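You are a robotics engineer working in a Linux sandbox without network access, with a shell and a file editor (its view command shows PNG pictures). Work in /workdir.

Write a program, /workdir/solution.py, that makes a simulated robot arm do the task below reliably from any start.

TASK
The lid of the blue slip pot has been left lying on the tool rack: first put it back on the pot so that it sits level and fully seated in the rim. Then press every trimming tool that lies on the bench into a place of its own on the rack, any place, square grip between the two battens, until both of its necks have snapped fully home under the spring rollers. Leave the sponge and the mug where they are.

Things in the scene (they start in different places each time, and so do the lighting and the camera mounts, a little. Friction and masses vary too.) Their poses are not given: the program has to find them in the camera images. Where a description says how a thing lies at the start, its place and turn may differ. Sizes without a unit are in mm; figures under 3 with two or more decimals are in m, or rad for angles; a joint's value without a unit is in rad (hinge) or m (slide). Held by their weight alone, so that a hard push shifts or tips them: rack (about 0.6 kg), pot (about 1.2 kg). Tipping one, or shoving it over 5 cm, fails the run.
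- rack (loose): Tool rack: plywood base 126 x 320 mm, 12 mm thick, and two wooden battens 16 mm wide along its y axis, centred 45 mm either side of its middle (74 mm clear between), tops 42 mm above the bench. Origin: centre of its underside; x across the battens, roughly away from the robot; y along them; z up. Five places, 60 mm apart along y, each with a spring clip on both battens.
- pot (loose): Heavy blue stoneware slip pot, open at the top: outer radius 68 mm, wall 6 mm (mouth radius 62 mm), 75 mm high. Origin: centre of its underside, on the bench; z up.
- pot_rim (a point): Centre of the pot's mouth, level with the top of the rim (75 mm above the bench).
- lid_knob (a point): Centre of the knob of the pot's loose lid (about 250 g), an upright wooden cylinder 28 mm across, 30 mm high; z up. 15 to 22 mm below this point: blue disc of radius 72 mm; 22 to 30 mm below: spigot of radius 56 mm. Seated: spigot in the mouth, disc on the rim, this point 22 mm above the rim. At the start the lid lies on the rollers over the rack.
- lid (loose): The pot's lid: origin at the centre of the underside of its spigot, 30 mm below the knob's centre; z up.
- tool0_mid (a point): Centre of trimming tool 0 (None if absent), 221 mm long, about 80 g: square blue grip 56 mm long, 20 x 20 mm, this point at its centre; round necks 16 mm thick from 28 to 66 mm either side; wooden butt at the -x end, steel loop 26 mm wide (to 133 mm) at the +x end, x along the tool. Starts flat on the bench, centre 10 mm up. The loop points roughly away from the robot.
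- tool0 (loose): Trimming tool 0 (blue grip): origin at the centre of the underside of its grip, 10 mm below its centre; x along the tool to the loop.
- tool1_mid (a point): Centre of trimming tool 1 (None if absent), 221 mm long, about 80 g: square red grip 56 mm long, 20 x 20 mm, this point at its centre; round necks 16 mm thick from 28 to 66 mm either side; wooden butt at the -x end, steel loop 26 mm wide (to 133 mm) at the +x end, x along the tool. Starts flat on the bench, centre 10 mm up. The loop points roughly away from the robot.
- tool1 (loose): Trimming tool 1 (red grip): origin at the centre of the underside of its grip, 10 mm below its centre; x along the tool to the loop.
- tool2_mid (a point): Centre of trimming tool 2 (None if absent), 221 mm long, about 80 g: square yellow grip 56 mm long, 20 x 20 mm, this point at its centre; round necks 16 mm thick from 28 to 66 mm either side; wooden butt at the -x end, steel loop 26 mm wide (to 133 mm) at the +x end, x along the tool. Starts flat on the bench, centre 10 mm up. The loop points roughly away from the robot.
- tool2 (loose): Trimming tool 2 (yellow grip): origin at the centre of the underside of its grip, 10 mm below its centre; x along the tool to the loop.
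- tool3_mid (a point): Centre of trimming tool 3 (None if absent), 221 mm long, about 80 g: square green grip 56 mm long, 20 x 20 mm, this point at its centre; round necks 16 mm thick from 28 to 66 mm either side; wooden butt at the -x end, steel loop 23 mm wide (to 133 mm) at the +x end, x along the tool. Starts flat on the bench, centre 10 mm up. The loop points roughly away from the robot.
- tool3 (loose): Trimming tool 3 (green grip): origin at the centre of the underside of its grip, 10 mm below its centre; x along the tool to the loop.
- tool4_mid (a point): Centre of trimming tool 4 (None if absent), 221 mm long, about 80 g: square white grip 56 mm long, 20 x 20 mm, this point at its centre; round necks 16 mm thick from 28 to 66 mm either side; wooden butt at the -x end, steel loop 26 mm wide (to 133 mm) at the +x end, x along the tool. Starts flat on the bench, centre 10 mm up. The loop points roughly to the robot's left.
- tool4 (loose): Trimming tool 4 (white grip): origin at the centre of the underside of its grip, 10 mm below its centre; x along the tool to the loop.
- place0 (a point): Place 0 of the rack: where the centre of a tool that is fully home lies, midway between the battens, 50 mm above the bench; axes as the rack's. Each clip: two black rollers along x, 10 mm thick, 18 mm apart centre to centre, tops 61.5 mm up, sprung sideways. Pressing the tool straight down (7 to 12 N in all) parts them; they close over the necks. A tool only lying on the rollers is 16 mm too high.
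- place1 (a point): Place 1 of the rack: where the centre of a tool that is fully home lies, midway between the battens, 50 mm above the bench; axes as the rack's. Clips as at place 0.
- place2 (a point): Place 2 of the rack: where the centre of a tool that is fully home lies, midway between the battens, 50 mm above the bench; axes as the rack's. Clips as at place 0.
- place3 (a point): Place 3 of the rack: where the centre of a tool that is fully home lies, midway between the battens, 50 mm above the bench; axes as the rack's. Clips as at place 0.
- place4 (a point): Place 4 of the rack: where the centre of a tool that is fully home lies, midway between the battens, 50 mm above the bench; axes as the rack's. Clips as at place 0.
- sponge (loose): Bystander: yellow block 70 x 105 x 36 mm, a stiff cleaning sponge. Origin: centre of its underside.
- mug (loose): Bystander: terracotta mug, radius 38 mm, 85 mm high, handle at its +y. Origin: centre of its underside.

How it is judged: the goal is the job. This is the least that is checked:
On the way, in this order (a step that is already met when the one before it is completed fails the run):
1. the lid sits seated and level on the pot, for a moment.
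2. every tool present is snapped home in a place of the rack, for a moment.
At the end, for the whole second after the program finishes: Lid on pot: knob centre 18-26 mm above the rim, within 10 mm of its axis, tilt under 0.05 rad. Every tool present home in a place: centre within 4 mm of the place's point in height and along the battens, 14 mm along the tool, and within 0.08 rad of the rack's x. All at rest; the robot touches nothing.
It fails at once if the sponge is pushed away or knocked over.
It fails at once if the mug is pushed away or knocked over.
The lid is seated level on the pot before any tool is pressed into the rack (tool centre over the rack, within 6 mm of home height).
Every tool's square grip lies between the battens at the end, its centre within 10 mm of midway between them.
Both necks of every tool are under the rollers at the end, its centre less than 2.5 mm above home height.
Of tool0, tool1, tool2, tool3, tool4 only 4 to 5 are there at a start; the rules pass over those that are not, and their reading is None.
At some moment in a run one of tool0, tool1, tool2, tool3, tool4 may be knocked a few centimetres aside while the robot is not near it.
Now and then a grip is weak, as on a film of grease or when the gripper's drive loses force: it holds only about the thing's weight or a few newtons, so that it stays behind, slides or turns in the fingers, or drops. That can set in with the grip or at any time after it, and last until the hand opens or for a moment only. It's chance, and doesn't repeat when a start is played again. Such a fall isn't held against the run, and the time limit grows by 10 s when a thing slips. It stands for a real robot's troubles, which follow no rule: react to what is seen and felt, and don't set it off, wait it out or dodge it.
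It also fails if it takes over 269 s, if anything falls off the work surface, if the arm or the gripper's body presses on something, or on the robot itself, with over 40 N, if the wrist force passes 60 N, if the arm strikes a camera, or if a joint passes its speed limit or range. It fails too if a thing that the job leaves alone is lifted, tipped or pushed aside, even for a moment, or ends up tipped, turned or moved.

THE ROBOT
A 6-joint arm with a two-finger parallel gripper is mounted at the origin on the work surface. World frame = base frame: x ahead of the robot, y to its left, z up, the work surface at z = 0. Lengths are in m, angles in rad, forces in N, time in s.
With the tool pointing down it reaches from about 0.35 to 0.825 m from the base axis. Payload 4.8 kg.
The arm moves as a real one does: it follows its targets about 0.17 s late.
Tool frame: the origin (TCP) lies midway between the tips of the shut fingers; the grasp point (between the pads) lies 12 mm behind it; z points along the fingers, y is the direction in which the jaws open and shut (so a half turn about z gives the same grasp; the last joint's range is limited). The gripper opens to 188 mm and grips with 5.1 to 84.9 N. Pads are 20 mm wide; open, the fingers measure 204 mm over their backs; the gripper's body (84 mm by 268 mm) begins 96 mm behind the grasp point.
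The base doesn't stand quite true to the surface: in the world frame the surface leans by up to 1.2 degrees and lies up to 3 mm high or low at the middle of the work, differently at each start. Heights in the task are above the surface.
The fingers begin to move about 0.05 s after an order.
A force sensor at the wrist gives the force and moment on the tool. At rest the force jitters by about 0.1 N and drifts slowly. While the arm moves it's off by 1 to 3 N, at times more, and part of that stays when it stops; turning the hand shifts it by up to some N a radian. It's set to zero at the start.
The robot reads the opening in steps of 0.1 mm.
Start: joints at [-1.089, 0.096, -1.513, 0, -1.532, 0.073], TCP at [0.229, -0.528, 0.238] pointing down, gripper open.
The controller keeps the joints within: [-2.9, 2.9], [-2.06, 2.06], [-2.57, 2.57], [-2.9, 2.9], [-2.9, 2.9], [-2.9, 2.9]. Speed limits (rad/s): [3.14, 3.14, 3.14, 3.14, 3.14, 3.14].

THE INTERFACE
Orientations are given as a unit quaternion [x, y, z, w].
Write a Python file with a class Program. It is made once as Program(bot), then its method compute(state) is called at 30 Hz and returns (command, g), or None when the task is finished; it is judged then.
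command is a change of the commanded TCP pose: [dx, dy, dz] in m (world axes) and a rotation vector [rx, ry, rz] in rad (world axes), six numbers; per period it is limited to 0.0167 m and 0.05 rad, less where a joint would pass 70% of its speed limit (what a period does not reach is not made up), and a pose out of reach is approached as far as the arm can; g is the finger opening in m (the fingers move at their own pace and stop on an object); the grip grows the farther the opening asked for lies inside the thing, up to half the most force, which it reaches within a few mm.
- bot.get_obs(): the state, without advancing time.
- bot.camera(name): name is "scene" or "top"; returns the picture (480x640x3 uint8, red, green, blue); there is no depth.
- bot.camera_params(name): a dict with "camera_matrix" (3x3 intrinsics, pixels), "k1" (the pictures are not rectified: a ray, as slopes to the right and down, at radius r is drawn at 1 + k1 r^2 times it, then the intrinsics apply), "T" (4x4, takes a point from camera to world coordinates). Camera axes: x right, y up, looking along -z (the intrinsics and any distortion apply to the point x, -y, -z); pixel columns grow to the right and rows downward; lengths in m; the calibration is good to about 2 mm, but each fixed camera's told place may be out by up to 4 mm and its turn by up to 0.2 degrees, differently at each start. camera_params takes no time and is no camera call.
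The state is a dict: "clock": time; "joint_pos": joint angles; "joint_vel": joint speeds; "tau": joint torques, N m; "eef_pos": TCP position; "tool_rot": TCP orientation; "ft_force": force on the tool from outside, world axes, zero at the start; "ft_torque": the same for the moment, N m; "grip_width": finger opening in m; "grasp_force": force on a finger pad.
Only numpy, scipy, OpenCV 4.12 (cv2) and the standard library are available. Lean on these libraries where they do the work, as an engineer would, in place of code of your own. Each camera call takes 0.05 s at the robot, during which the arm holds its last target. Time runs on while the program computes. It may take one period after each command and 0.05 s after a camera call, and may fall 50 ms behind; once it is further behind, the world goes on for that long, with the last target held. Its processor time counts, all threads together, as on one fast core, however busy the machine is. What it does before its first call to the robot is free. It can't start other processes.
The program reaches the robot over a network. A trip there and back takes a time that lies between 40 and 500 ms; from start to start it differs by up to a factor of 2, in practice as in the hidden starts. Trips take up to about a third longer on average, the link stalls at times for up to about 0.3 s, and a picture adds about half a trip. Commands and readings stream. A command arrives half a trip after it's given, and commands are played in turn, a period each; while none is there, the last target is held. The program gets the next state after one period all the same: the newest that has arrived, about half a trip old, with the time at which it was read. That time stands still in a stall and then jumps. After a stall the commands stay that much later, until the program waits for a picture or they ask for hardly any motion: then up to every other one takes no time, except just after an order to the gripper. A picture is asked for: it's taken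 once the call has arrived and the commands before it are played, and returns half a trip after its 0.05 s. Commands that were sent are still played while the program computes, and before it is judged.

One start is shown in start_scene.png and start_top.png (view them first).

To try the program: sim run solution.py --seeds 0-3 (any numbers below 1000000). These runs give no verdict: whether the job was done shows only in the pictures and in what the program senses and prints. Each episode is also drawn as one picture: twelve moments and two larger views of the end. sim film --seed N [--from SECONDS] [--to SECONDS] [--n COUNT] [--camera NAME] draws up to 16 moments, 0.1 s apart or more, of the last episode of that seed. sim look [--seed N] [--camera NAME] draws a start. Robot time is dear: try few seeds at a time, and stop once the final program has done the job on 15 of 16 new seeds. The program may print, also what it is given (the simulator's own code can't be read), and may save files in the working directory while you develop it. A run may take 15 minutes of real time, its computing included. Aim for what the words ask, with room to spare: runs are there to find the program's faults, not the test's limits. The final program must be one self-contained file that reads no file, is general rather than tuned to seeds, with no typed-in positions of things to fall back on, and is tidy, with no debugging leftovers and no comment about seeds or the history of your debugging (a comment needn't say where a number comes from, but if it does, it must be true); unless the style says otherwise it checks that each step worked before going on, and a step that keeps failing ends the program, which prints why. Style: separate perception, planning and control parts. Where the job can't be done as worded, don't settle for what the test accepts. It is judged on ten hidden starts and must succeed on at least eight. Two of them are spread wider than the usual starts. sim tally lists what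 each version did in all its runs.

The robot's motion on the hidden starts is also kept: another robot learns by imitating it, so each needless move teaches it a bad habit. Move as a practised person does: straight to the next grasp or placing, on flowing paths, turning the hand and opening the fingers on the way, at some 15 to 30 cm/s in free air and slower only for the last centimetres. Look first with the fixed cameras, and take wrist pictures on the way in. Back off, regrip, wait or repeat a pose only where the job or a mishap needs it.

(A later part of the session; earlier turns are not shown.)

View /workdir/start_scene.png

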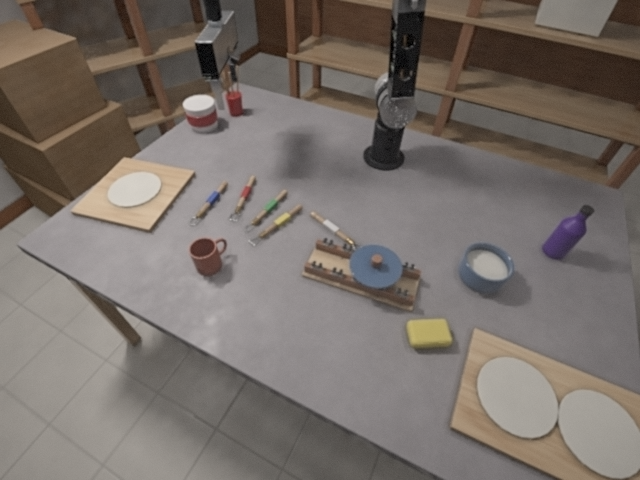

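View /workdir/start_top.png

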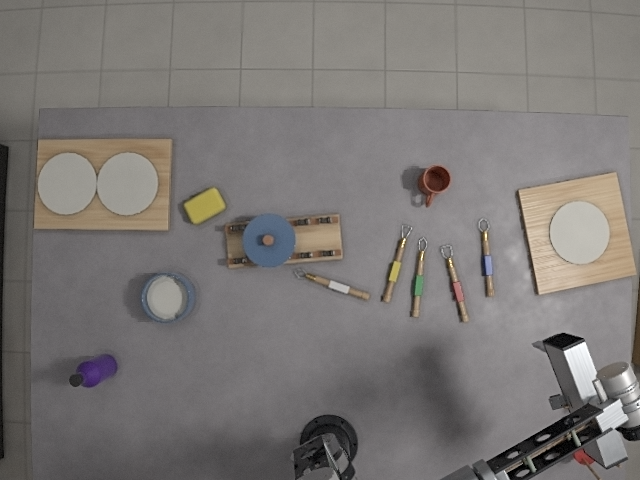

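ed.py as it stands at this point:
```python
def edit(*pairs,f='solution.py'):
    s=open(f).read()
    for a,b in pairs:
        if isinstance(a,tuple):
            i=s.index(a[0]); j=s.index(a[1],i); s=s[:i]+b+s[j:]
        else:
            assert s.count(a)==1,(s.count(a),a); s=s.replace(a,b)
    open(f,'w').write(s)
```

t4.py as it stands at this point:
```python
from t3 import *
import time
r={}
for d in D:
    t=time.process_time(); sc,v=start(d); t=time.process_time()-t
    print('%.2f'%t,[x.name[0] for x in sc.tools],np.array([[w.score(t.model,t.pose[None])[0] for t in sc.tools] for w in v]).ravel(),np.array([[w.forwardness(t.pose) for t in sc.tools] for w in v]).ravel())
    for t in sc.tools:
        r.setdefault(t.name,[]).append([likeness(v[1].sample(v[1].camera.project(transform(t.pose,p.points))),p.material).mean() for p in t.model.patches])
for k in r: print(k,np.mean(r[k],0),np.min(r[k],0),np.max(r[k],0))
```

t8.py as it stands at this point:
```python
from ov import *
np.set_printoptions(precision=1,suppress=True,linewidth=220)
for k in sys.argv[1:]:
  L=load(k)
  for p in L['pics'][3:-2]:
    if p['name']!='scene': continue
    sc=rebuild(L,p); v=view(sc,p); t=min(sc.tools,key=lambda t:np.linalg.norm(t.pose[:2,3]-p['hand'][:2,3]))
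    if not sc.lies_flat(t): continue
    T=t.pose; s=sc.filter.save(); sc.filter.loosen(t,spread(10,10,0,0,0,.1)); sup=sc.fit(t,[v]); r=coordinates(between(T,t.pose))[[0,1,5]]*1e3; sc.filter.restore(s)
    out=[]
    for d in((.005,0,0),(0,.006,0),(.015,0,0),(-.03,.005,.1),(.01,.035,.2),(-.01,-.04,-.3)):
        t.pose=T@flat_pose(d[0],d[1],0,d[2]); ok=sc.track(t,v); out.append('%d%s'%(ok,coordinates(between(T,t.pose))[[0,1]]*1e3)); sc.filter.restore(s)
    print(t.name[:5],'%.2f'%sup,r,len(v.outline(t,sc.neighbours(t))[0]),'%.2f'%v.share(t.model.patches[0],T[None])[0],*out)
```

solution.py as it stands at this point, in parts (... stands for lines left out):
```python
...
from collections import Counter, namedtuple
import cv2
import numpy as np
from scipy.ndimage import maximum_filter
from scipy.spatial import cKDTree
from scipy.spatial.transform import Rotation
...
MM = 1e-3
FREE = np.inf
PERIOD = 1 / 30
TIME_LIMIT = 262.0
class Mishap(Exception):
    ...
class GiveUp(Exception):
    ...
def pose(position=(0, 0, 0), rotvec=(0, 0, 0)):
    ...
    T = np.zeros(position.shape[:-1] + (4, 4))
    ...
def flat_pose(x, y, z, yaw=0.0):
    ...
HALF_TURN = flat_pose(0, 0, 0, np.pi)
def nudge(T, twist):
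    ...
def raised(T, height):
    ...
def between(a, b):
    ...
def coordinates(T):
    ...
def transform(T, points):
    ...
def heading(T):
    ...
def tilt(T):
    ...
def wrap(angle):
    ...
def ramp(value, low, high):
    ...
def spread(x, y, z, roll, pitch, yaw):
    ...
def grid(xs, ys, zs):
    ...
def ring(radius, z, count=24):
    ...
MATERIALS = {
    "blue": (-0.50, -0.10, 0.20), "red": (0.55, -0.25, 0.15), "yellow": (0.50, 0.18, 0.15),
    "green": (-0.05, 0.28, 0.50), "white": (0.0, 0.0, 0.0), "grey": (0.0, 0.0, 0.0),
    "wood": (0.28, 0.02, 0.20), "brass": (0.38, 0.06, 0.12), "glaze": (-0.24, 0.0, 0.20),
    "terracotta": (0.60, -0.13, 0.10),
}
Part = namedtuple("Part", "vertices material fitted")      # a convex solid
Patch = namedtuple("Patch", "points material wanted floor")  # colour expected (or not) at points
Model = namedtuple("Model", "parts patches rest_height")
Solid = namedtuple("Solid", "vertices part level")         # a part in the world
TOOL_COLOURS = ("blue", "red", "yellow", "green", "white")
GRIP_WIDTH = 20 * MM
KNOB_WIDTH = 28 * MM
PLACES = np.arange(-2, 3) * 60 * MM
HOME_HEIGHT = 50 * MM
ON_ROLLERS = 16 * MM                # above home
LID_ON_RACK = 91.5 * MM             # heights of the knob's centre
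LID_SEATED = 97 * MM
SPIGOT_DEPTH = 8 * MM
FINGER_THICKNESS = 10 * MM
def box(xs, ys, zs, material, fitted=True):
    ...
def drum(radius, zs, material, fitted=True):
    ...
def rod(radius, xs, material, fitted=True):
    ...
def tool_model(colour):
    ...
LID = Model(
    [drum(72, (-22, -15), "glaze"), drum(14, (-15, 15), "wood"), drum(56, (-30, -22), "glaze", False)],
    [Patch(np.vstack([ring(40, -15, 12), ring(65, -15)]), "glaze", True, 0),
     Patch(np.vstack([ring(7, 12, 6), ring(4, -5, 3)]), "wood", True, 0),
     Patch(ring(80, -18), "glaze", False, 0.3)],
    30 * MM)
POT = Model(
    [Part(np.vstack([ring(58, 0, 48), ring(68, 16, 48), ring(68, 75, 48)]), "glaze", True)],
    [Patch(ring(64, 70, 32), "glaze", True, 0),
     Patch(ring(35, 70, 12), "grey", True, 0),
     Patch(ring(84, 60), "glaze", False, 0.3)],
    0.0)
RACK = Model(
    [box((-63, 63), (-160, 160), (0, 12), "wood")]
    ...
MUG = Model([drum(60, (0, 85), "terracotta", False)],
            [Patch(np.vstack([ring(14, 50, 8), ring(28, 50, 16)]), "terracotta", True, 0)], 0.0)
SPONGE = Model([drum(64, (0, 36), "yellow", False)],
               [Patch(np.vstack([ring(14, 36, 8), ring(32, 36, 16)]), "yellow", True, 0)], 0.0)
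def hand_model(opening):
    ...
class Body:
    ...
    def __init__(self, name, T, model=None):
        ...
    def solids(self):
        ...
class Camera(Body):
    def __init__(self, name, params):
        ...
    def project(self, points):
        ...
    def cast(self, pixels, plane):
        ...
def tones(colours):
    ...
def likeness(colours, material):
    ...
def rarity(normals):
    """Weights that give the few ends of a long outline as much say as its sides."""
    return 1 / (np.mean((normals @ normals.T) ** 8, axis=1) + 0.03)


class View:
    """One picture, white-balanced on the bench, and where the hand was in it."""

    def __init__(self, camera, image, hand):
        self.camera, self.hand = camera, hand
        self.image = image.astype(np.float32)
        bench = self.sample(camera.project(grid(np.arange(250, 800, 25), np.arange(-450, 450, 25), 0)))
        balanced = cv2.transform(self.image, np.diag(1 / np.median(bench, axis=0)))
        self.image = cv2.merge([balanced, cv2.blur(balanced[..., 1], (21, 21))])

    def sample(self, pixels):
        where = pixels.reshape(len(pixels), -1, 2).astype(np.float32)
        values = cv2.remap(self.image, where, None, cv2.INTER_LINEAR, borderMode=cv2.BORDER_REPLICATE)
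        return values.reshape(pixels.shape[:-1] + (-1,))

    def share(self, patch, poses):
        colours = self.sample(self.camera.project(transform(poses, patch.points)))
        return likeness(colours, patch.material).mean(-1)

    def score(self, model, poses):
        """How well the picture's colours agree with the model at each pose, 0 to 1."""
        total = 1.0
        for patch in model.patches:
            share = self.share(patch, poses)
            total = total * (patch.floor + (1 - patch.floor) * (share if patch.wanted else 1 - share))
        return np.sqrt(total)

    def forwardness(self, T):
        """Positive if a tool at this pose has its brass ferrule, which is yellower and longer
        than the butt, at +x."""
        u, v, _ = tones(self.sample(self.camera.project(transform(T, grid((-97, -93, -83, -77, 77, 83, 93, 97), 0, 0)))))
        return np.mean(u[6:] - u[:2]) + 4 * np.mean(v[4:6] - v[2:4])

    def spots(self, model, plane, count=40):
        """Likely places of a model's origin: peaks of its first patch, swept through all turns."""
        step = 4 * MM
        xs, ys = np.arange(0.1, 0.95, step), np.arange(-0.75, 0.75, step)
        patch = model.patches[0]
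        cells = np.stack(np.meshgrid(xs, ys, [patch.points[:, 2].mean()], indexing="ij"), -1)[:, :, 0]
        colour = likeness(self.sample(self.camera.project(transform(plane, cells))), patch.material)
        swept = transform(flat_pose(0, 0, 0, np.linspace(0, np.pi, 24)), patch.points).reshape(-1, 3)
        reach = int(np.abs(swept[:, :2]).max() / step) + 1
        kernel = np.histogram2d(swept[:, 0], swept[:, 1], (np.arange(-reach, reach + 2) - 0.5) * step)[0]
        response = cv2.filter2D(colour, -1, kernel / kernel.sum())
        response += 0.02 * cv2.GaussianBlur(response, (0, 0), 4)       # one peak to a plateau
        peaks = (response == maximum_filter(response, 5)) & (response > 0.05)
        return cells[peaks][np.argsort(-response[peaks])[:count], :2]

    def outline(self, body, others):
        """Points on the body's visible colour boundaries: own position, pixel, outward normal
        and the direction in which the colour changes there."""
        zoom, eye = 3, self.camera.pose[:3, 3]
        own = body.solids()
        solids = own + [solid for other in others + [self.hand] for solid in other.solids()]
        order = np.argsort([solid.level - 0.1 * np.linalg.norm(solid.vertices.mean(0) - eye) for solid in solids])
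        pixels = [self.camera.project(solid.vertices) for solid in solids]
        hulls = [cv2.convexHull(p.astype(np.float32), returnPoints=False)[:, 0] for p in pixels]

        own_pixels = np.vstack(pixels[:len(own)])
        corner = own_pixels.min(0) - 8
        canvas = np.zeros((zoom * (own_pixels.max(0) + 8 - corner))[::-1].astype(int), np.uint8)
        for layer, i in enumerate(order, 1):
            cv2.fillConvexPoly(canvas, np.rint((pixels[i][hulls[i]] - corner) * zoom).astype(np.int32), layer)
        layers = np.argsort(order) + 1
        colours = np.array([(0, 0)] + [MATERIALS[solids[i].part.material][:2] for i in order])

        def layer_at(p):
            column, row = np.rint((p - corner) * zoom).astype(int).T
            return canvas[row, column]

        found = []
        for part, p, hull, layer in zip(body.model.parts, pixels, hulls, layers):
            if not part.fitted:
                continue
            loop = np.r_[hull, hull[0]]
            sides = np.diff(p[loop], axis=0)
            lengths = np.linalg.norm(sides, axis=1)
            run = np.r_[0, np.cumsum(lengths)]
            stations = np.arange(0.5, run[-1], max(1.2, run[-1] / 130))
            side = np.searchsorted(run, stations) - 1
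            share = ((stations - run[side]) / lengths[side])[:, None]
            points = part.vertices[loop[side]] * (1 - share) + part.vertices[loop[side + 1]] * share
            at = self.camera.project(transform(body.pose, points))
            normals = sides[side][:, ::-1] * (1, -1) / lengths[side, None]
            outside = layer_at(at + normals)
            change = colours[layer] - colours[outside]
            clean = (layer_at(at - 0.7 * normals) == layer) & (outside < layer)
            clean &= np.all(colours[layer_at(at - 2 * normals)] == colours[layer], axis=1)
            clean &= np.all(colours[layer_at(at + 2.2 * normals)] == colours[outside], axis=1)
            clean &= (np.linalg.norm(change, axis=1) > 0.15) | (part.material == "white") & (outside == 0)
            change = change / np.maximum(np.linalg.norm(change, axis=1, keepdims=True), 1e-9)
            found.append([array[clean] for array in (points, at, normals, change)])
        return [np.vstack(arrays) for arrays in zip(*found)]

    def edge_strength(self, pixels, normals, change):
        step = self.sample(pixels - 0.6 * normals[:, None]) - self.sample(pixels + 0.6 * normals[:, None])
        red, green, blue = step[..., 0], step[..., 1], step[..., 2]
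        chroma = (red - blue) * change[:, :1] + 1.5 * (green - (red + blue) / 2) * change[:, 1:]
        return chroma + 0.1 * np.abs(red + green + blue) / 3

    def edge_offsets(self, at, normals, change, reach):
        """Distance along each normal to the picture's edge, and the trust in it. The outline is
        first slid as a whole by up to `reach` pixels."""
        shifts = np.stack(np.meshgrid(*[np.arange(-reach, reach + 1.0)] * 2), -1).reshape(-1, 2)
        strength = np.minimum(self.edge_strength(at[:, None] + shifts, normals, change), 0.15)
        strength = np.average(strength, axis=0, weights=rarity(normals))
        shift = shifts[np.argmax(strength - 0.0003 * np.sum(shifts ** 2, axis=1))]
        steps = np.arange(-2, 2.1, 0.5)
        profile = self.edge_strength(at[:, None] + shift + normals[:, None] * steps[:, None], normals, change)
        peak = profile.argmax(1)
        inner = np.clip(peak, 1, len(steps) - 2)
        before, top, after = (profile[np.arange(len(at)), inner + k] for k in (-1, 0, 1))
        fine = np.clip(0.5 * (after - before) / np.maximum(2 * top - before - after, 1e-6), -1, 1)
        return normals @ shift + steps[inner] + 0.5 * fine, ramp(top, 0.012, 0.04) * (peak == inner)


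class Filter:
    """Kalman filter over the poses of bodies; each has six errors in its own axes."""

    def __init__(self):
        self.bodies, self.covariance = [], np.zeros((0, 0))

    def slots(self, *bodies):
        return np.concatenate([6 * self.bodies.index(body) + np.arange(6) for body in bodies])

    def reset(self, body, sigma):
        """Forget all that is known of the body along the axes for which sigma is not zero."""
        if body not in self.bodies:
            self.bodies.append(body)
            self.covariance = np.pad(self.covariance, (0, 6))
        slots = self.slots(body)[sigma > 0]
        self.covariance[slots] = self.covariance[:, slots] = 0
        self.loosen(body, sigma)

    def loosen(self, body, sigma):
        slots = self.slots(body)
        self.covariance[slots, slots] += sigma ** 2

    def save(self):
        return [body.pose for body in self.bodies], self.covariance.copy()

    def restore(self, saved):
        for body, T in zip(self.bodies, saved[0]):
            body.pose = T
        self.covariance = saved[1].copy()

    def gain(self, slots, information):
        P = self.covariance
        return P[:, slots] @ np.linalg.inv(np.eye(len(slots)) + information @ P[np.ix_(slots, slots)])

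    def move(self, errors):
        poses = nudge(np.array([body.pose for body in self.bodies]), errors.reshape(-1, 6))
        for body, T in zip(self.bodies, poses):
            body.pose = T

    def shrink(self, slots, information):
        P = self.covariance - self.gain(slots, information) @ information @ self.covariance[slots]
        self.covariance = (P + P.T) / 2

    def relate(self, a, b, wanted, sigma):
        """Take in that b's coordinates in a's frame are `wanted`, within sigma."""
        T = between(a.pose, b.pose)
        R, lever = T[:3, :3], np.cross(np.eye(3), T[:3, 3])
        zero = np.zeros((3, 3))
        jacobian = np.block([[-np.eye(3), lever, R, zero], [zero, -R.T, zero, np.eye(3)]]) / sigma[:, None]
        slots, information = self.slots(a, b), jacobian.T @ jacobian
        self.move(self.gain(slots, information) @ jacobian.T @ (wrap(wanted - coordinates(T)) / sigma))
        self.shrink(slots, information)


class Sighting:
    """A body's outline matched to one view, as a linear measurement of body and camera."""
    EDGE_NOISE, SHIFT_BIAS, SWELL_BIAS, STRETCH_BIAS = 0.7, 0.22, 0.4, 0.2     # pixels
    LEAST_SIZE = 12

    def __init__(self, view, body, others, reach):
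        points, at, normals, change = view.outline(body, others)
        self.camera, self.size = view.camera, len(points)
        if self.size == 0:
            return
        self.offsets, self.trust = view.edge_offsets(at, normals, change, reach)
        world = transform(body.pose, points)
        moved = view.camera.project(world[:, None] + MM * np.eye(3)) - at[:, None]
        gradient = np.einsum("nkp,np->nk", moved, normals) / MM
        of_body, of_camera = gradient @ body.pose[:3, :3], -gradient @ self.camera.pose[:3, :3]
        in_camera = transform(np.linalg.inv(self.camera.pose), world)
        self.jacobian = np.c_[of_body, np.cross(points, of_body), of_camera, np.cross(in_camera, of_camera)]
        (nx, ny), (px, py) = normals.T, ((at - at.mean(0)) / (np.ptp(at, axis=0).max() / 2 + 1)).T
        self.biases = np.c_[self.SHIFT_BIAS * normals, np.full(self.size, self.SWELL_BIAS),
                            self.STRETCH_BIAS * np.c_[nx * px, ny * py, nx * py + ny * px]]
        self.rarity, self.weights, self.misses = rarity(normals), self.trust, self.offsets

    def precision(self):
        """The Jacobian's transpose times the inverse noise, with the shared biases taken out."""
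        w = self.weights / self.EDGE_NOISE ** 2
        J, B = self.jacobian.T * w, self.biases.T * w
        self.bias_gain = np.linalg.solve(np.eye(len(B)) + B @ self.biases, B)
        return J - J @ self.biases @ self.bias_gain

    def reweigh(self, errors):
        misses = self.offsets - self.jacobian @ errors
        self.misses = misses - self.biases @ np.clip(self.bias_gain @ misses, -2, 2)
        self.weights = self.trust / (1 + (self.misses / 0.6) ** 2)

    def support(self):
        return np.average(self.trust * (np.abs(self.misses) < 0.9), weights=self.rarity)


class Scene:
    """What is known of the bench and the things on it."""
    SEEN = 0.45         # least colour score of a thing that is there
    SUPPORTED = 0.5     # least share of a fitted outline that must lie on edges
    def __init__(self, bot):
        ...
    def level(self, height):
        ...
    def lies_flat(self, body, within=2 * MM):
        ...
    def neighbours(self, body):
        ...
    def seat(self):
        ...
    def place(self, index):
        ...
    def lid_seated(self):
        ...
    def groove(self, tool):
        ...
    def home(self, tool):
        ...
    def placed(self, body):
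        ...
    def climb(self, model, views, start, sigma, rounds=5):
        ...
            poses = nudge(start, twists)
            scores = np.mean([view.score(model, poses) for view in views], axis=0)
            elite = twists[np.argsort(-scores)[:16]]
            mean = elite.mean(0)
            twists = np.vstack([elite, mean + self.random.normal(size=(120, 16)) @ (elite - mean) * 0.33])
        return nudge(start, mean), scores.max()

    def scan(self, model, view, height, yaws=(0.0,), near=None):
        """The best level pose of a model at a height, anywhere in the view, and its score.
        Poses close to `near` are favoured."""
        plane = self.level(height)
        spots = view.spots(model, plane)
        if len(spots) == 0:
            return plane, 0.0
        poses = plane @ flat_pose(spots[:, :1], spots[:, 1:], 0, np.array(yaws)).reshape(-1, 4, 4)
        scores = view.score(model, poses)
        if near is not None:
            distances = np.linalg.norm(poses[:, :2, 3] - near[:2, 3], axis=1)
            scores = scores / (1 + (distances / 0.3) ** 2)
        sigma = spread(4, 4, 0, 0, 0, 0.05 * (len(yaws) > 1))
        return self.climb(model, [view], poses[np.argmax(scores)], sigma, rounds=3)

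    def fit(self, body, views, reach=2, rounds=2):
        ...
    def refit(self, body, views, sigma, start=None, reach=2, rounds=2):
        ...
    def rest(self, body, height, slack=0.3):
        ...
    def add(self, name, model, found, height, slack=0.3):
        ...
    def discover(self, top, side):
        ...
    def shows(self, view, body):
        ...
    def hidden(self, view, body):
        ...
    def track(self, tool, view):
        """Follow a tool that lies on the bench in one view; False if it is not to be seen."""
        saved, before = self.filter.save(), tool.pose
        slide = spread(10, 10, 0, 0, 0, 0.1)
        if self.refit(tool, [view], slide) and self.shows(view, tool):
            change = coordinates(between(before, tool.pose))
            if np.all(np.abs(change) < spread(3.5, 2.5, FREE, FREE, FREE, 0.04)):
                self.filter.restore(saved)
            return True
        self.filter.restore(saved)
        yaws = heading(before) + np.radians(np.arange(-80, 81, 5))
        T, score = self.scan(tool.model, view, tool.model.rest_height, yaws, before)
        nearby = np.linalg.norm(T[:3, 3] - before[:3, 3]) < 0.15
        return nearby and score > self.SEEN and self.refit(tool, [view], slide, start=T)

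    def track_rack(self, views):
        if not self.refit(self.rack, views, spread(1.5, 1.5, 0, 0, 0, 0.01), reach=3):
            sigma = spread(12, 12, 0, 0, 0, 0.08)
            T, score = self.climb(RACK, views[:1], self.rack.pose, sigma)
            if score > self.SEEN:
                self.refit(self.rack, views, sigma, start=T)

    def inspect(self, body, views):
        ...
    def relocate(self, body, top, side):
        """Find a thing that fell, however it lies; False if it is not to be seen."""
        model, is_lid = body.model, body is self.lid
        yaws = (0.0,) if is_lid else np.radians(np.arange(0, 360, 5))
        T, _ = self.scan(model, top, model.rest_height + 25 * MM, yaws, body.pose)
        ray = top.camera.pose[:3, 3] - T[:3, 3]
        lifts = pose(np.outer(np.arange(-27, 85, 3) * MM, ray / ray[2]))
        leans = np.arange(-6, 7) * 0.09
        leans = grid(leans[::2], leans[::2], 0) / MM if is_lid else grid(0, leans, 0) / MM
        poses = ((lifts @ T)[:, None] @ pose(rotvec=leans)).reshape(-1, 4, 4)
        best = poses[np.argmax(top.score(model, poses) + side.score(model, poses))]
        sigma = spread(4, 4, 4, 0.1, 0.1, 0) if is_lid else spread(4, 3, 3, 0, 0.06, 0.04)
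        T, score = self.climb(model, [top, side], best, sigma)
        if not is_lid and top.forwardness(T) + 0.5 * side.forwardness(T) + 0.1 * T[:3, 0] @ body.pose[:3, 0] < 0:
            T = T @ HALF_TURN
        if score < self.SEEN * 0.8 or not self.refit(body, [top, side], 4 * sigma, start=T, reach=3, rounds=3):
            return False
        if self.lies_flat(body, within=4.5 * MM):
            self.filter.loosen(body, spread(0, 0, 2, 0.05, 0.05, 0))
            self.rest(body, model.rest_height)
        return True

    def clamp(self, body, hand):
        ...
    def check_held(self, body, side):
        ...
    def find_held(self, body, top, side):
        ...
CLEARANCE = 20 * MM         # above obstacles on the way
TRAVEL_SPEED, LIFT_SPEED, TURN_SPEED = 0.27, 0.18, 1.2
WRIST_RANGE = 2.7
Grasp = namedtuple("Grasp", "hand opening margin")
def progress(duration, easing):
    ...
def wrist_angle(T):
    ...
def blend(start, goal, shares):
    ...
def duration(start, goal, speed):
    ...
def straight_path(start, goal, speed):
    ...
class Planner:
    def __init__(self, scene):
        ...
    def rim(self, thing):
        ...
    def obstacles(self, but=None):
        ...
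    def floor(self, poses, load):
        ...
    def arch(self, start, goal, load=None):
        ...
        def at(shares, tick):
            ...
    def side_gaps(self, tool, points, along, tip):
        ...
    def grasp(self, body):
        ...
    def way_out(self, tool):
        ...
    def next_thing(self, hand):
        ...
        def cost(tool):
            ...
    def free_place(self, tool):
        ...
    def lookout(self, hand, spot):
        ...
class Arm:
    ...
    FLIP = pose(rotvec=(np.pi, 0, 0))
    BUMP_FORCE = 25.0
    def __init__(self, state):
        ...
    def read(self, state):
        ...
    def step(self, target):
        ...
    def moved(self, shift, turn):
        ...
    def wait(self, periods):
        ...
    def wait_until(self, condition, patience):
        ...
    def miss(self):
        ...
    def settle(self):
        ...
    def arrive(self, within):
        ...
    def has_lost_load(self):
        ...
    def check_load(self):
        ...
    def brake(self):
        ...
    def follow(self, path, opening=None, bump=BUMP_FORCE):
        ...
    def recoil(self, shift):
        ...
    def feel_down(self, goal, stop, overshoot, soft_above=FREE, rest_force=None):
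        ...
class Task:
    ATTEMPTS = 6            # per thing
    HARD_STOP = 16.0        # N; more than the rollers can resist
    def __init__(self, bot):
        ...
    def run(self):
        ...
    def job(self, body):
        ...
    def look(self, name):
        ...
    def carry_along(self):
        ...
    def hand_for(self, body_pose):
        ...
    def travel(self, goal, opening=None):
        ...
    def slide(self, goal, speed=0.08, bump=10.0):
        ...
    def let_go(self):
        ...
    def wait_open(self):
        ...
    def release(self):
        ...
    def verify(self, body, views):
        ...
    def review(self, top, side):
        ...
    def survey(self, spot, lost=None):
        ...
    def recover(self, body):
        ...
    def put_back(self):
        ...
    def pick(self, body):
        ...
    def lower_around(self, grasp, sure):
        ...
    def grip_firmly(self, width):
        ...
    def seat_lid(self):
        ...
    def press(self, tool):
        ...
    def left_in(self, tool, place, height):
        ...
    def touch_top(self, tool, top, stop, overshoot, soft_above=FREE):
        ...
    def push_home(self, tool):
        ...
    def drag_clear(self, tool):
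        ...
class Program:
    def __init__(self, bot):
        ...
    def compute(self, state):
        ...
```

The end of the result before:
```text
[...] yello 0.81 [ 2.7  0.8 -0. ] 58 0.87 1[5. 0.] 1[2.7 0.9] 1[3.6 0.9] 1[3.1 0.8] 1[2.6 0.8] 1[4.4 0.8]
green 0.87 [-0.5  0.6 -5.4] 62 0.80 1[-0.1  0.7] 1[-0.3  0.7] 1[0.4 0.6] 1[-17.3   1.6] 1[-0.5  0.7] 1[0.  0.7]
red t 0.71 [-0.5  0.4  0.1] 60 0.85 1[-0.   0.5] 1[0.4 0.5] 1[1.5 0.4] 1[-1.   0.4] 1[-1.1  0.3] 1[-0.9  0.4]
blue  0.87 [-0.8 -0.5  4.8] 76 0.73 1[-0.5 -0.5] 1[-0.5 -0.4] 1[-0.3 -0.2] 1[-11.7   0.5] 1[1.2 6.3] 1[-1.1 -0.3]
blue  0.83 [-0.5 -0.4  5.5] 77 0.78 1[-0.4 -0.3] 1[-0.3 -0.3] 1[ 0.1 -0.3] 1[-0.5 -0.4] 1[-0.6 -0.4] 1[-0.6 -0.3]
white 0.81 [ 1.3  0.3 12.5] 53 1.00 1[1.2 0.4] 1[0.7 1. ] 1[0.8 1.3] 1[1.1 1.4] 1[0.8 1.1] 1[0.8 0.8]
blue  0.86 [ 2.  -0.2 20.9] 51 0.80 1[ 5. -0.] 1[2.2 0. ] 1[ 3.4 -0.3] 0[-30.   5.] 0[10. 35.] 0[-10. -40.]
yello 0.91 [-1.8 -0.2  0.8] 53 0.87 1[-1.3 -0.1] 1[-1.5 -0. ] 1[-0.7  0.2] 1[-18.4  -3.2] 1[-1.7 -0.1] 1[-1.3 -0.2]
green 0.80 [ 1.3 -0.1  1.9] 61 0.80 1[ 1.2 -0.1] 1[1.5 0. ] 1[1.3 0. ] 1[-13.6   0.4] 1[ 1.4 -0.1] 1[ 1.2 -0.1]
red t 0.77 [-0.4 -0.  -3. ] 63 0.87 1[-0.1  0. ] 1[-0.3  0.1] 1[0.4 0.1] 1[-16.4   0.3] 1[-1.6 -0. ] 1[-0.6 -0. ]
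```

```bash
cd /workdir; python3 - <<'E'
from ed import edit
edit(
('''cv2.blur(balanced[..., 1], (21, 21))])

    def sample(self, pixels):
        where = pixels.reshape(len(pixels), -1, 2).astype(np.float32)
        values = cv2.remap(self.image, where,''','''cv2.blur(balanced[..., 1], (21, 21))])
        self.covered = np.zeros(image.shape[:2], np.float32)
        for solid in hand.solids():
            cv2.fillConvexPoly(self.covered, cv2.convexHull(np.rint(camera.project(solid.vertices)).astype(np.int32)), 1)

    def sample(self, pixels, image=None):
        where = pixels.reshape(len(pixels), -1, 2).astype(np.float32)
        values = cv2.remap(self.image if image is None else image, where,'''),
(" None, cv2.INTER_LINEAR, borderMode=cv2.BORDER_REPLICATE)"," None,\n                           cv2.INTER_LINEAR, borderMode=cv2.BORDER_REPLICATE)"),
('''        colours = self.sample(self.camera.project(transform(poses, patch.points)))
        return likeness(colours, patch.material).mean(-1)
''','''        """How much of a patch has its colour at each pose; what the hand covers counts a little."""
        pixels = self.camera.project(transform(poses, patch.points))
        covered = self.sample(pixels, self.covered)[..., 0]
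        return np.mean((1 - covered) * likeness(self.sample(pixels), patch.material) + 0.3 * covered, axis=-1)
'''),
("    def spots(self, model, plane, count=40):","    def spots(self, model, plane, window, count=40):"),
("        xs, ys = np.arange(0.1, 0.95, step), np.arange(-0.75, 0.75, step)\n","        xs, ys = (np.arange(low, high, step) for low, high in window)\n"),
(('''    def scan(self''','''        sigma = spread(4, 4, 0, 0, 0, 0.05 *'''),'''    def scan(self, model, view, height, yaws=(0.0,), near=None, within=0.0):
        """The best level pose of a model at a height, and its score: anywhere on the bench, or
        within a distance of a pose and the closer to it the better."""
        plane = self.level(height)
        window = self.WORKSPACE if near is None else near[:2, 3:] + (-within, within)
        spots = view.spots(model, plane, window)
        if len(spots) == 0:
            return plane, 0.0
        poses = plane @ flat_pose(spots[:, :1], spots[:, 1:], 0, np.array(yaws)).reshape(-1, 4, 4)
        scores = view.score(model, poses)
        if near is not None:
            scores = scores / (1 + (np.linalg.norm(poses[:, :2, 3] - near[:2, 3], axis=1) / 0.3) ** 2)
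'''),
("    SEEN = 0.45 ","    WORKSPACE = ((0.1, 0.95), (-0.75, 0.75))\n    SEEN = 0.45 "),
("yaws, body.pose)","yaws, body.pose, 0.4)"),
(('''        saved, before = self.filter.save(), tool.pose
        slide =''','''    def track_rack'''),'''        saved, before = self.filter.save(), tool.pose
        start, score = before, view.score(tool.model, before[None])[0]
        if score < 0.75:
            yaws = heading(before) + np.radians(np.arange(-80, 81, 5))
            T, best = self.scan(tool.model, view, tool.model.rest_height, yaws, before, 0.14)
            if best > max(self.SEEN, 1.15 * score):
                start, score = T, best
        if score < 0.6 * self.SEEN or not self.refit(tool, [view], spread(10, 10, 0, 0, 0, 0.1), start):
            return False
        if np.all(np.abs(coordinates(between(before, tool.pose))) < spread(3.5, 2.5, FREE, FREE, FREE, 0.04)):
            self.filter.restore(saved)
        return True

'''),
)
E
sed -i "s/'%.2f'%v.share(t.model.patches\[0\],T\[None\])\[0\]/'%.2f'%v.score(t.model,T[None])[0]/" t8.py; python3 t8.py 45333 06117 91954 96302 90947; python3 t4.py | head -12 | cut -c1-90
cat > inj.py <<'E'

# --- fault injection (development only): open the fingers at chosen points of a carry
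import itertools
_follow=Arm.follow
def _plan():
    k=int(abs(_LOG['params']['top']['T'][0,3]*1e7)%1e5)
    return FAULTS[k%len(FAULTS)] if isinstance(FAULTS,list) else FAULTS[k]
_n=itertools.count()
def follow(self,path,opening=None,bump=25.0):
    if self.held_width and len(path)>35:
        f=_plan().get(next(_n))
        if f is not None:
            d=np.linalg.norm(path[:,:2,3]-path[-1,:2,3],axis=1); i=int(np.argmax(d<=f)); print('inject drop',f)
            yield from _follow(self,path[:i],opening,bump)
            g=self.opening; self.opening=self.held_width+.008
            yield from _follow(self,path[i:i+6],None,bump)
            self.opening=g; path=path[i+6:] if i+6<len(path) else path[-1:]
            yield from _follow(self,path,opening,bump)
            return
    yield from _follow(self,path,opening,bump)
Arm.follow=follow
E
(cat inj.py; echo "FAULTS={6117:{0:.17,2:.0001,4:.07},91954:{0:.012,3:.05,5:.11},96302:{0:.075,2:.03,4:.09},90947:{0:.33,3:.15,5:.015}}") > inj2.py; python3 mkdev.py inj2.py; sim run dev.py --seeds 0-3
```

```text
blue  0.90 [ 0.1 -0.1  0.9] 58 0.43 1[ 0.1 -0.2] 1[ 0.4 -0.1] 1[-0.1 -0.2] 1[-0.3 -0.4] 1[-0.2 -0.3] 1[-0.1 -0.1]
yello 0.78 [-0.1  0.1 -0.2] 58 0.48 1[0.1 0.1] 1[0.1 0.1] 1[-1.3  0.1] 1[-0.2  0.1] 1[-0.2  0.1] 1[0.2 0.1]
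green 0.72 [ -0.5   0.1 -14.8] 67 0.47 1[0.2 0.1] 1[-0.6  0.2] 1[-0.8  0.2] 1[-0.1  0.1] 1[-0.3  0.1] 1[-0.1  0.1]
red t 0.69 [ 0.3 -0.2  0. ] 64 0.67 1[ 0.2 -0.1] 1[-0.6 -0.2] 1[ 0.5 -0.2] 1[ 0.1 -0.2] 1[ 0.1 -0.1] 1[ 0.3 -0.2]
white 0.61 [ 0.5  0.5 14.4] 58 0.37 0[5. 0.] 0[-0.  6.] 0[15.  0.] 0[-30.   5.] 0[10. 35.] 0[-10. -40.]
blue  0.93 [-0.5 -0.4  3.6] 81 0.47 1[-0.2 -0.4] 1[-0.2 -0.5] 1[-0.3 -0.4] 1[-0.2 -0.4] 1[-0.2 -0.4] 1[-0.  -0.4]
green 0.71 [-0.1  0.4 -3.9] 63 0.59 1[0.7 0.7] 1[0.4 0.7] 1[0.  0.7] 1[0.2 0.8] 1[0.1 0.8] 1[0.3 0.8]
yello 0.95 [ 2.1  0.4 -5. ] 56 0.57 1[5. 0.] 1[2.4 0.4] 1[1.6 0.4] 1[1.1 0.4] 1[1.  0.3] 1[1.2 0.3]
white 0.56 [-0.2 -0.  16.8] 64 0.40 0[ 5. -0.] 0[-0.  6.] 0[15. -0.] 0[-30.   5.] 0[10. 35.] 0[-10. -40.]
green 0.82 [  0.    0.6 -10.8] 64 0.37 1[0.3 0.8] 1[0.4 0.9] 1[0.4 0.9] 1[-0.2  1.1] 1[0.2 0.7] 1[-0.2  0.9]
red t 0.87 [ 0.1 -0.3 -4.4] 65 0.55 1[-0.  -0.3] 1[ 0.1 -0.3] 1[ 0.2 -0.1] 1[ 0.1 -0.2] 1[-0.1 -0.3] 1[ 0.  -0.3]
blue  0.84 [ 0.  -0.7  9.9] 83 0.64 1[ 0.5 -0.6] 1[ 0.4 -0.6] 1[-0.  -0.8] 1[ 0.2 -0.7] 1[ 0.  -0.8] 1[ 0.2 -0.8]
yello 0.81 [ 2.7  0.8 -0. ] 58 0.83 1[5. 0.] 1[2.7 0.9] 1[3.9 0.9] 1[3.8 0.9] 1[3.9 0.7] 1[3.8 0.8]
green 0.87 [-0.5  0.6 -5.4] 62 0.58 1[-0.1  0.7] 1[-0.3  0.7] 1[-0.7  0.8] 1[-0.8  0.7] 1[-0.6  0.4] 1[-0.2  0.8]
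red t 0.71 [-0.5  0.4  0.1] 60 0.59 1[0.2 0.5] 1[0.4 0.5] 1[0.4 0.4] 1[-0.4  0.4] 1[-0.1  0.4] 1[-1.3  0.5]
blue  0.87 [-0.8 -0.5  4.8] 76 0.67 1[-0.5 -0.5] 1[-0.5 -0.4] 1[-0.6 -0.4] 1[-0.4 -0.2] 1[-0.7 -0.4] 1[-0.5 -0.4]
blue  0.83 [-0.5 -0.4  5.5] 77 0.69 1[-0.4 -0.3] 1[-0.3 -0.3] 1[-0.5 -0.3] 1[-0.3 -0.2] 1[-0.2 -0.2] 1[-0.3 -0.3]
white 0.81 [ 1.3  0.3 12.5] 53 0.32 1[5. 0.] 1[1.1 0. ] 1[0.9 0.1] 1[0.9 0.2] 1[1.8 0.2] 1[1.  0.1]
blue  0.86 [ 2.  -0.2 20.9] 51 0.42 1[ 5. -0.] 1[2.2 0. ] 0[15. -0.] 0[-30.   5.] 1[1.5 0.2] 1[1.4 0.3]
yello 0.91 [-1.8 -0.2  0.8] 53 0.41 1[-1.1  0.1] 1[-1.5 -0. ] 1[-0.8  0.2] 1[-1.3  0.2] 1[-1.4  0.3] 1[-0.9  0.2]
green 0.80 [ 1.3 -0.1  1.9] 61 0.60 1[ 1.2 -0.1] 1[1.5 0. ] 1[1.6 0. ] 1[1.1 0.1] 1[ 1.2 -0. ] 1[0.5 0.1]
red t 0.77 [-0.4 -0.  -3. ] 63 0.64 1[-0.4  0.1] 1[-0.3  0.1] 1[-0.6 -0.1] 1[-0.4  0.1] 1[-0.2  0.2] 1[0.1 0.1]
0.67 ['b', 'y', 'g', 'w'] [0.96 1.   0.97 1.   0.76 0.92 0.8  0.46] [0.48 0.44 0.48 0.41 0
0.71 ['b', 'r', 'g', 'w'] [1.   1.   0.99 1.   0.69 0.89 0.8  0.93] [0.31 0.29 0.26 0.27 0
0.57 ['b', 'r', 'y', 'g'] [1.   1.   1.   0.98 0.76 0.83 0.83 0.8 ] [0.37 0.36 0.33 0.33 0
0.69 ['b', 'r', 'y', 'g'] [0.99 0.98 1.   0.98 0.57 0.72 0.81 0.72] [0.42 0.42 0.46 0.4  0
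0.63 ['b', 'r', 'y', 'g'] [0.99 0.98 0.97 0.99 0.75 0.85 0.91 0.79] [0.43 0.47 0.42 0.37 0
0.74 ['b', 'r', 'y', 'g', 'w'] [1.   1.   0.99 1.   1.   0.71 0.82 0.95 0.79 0.81] [0.27 0
0.58 ['b', 'r', 'y', 'g', 'w'] [0.94 0.99 1.   1.   0.97 0.51 0.6  0.81 0.55 0.52] [ 0.34 
0.64 ['b', 'r', 'y', 'g'] [0.98 1.   0.98 1.   0.65 0.79 0.85 0.75] [0.43 0.49 0.42 0.43 0
0.57 ['b', 'r', 'y', 'g'] [0.99 0.99 0.98 1.   0.78 0.81 0.9  0.8 ] [0.33 0.42 0.37 0.36 0
0.65 ['b', 'r', 'y', 'g', 'w'] [1.   1.   1.   1.   1.   0.29 0.62 0.67 0.56 0.55] [0.43 0
0.62 ['b', 'r', 'g', 'w'] [1.   1.   0.98 1.   0.75 0.82 0.79 0.9 ] [0.4  0.38 0.37 0.31 0
0.56 ['b', 'r', 'y', 'w'] [0.91 0.96 1.   1.   0.69 0.72 0.84 0.58] [0.51 0.45 0.42 0.41 0
seed 0: ran (79.01 s, 1.65 s of it while the program computed)
  peaks (forces smoothed over 0.04 s; joint_speed as a share of its limit): {'wrist_N': 25.64, 'joint_speed': 0.55}
  printed:
    inject drop 0.17
    6.1 s, lid: it slipped out of the fingers
    18.9 s, lid: the spigot does not go into the mouth
    inject drop 0.0001
    20.7 s, putting it back: it slipped out of the fingers
    35.7 s, white tool: it is not where it was
    inject drop 0.07
    45.2 s, white tool: it slipped out of the fingers
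    Done: the lid is on the pot and 4 tools are in the rack.
    log 06117
seed 1: ran (58.7 s, 2.02 s of it while the program computed)
  peaks (forces smoothed over 0.04 s; joint_speed as a share of its limit): {'wrist_N': 23.83, 'joint_speed': 0.5}
  printed:
    inject drop 0.012
    7.6 s, lid: it slipped out of the fingers
    inject drop 0.05
    30.5 s, red tool: it slipped out of the fingers
    The white tool is hidden; it is taken to be where it was left.
    38.8 s, red tool: it stopped short of home
    44.9 s, blue tool: the hand bumped into something
    Done: the lid is on the pot and 4 tools are in the rack.
    log 91954
seed 2: ran (73.57 s, 1.57 s of it while the program computed)
  peaks (forces smoothed over 0.04 s; joint_speed as a share of its limit): {'wrist_N': 22.44, 'joint_speed': 0.44}
  printed:
    inject drop 0.075
    7.2 s, lid: it slipped out of the fingers
    19.9 s, lid: the spigot does not go into the mouth
    inject drop 0.03
    21.4 s, putting it back: it slipped out of the fingers
    inject drop 0.09
    39.8 s, yellow tool: it slipped out of the fingers
    Done: the lid is on the pot and 4 tools are in the rack.
    log 96302
seed 3: ran (75.22 s, 1.98 s of it while the program computed)
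  peaks (forces smoothed over 0.04 s; joint_speed as a share of its limit): {'wrist_N': 26.07, 'joint_speed': 0.53}
  printed:
    inject drop 0.33
    6.1 s, lid: it slipped out of the fingers
    inject drop 0.15
    29.9 s, blue tool: it slipped out of the fingers
    inject drop 0.015
    44.5 s, yellow tool: it slipped out of the fingers
    58.3 s, green tool: it slipped out of the fingers
    Done: the lid is on the pot and 5 tools are in the rack.
    log 90947
seed 0 drawn, picture: /workdir/pics/film_24_0.png
seed 1 drawn, picture: /workdir/pics/film_24_1.png
seed 2 drawn, picture: /workdir/pics/film_24_2.png
seed 3 drawn, picture: /workdir/pics/film_24_3.png
4 run
```

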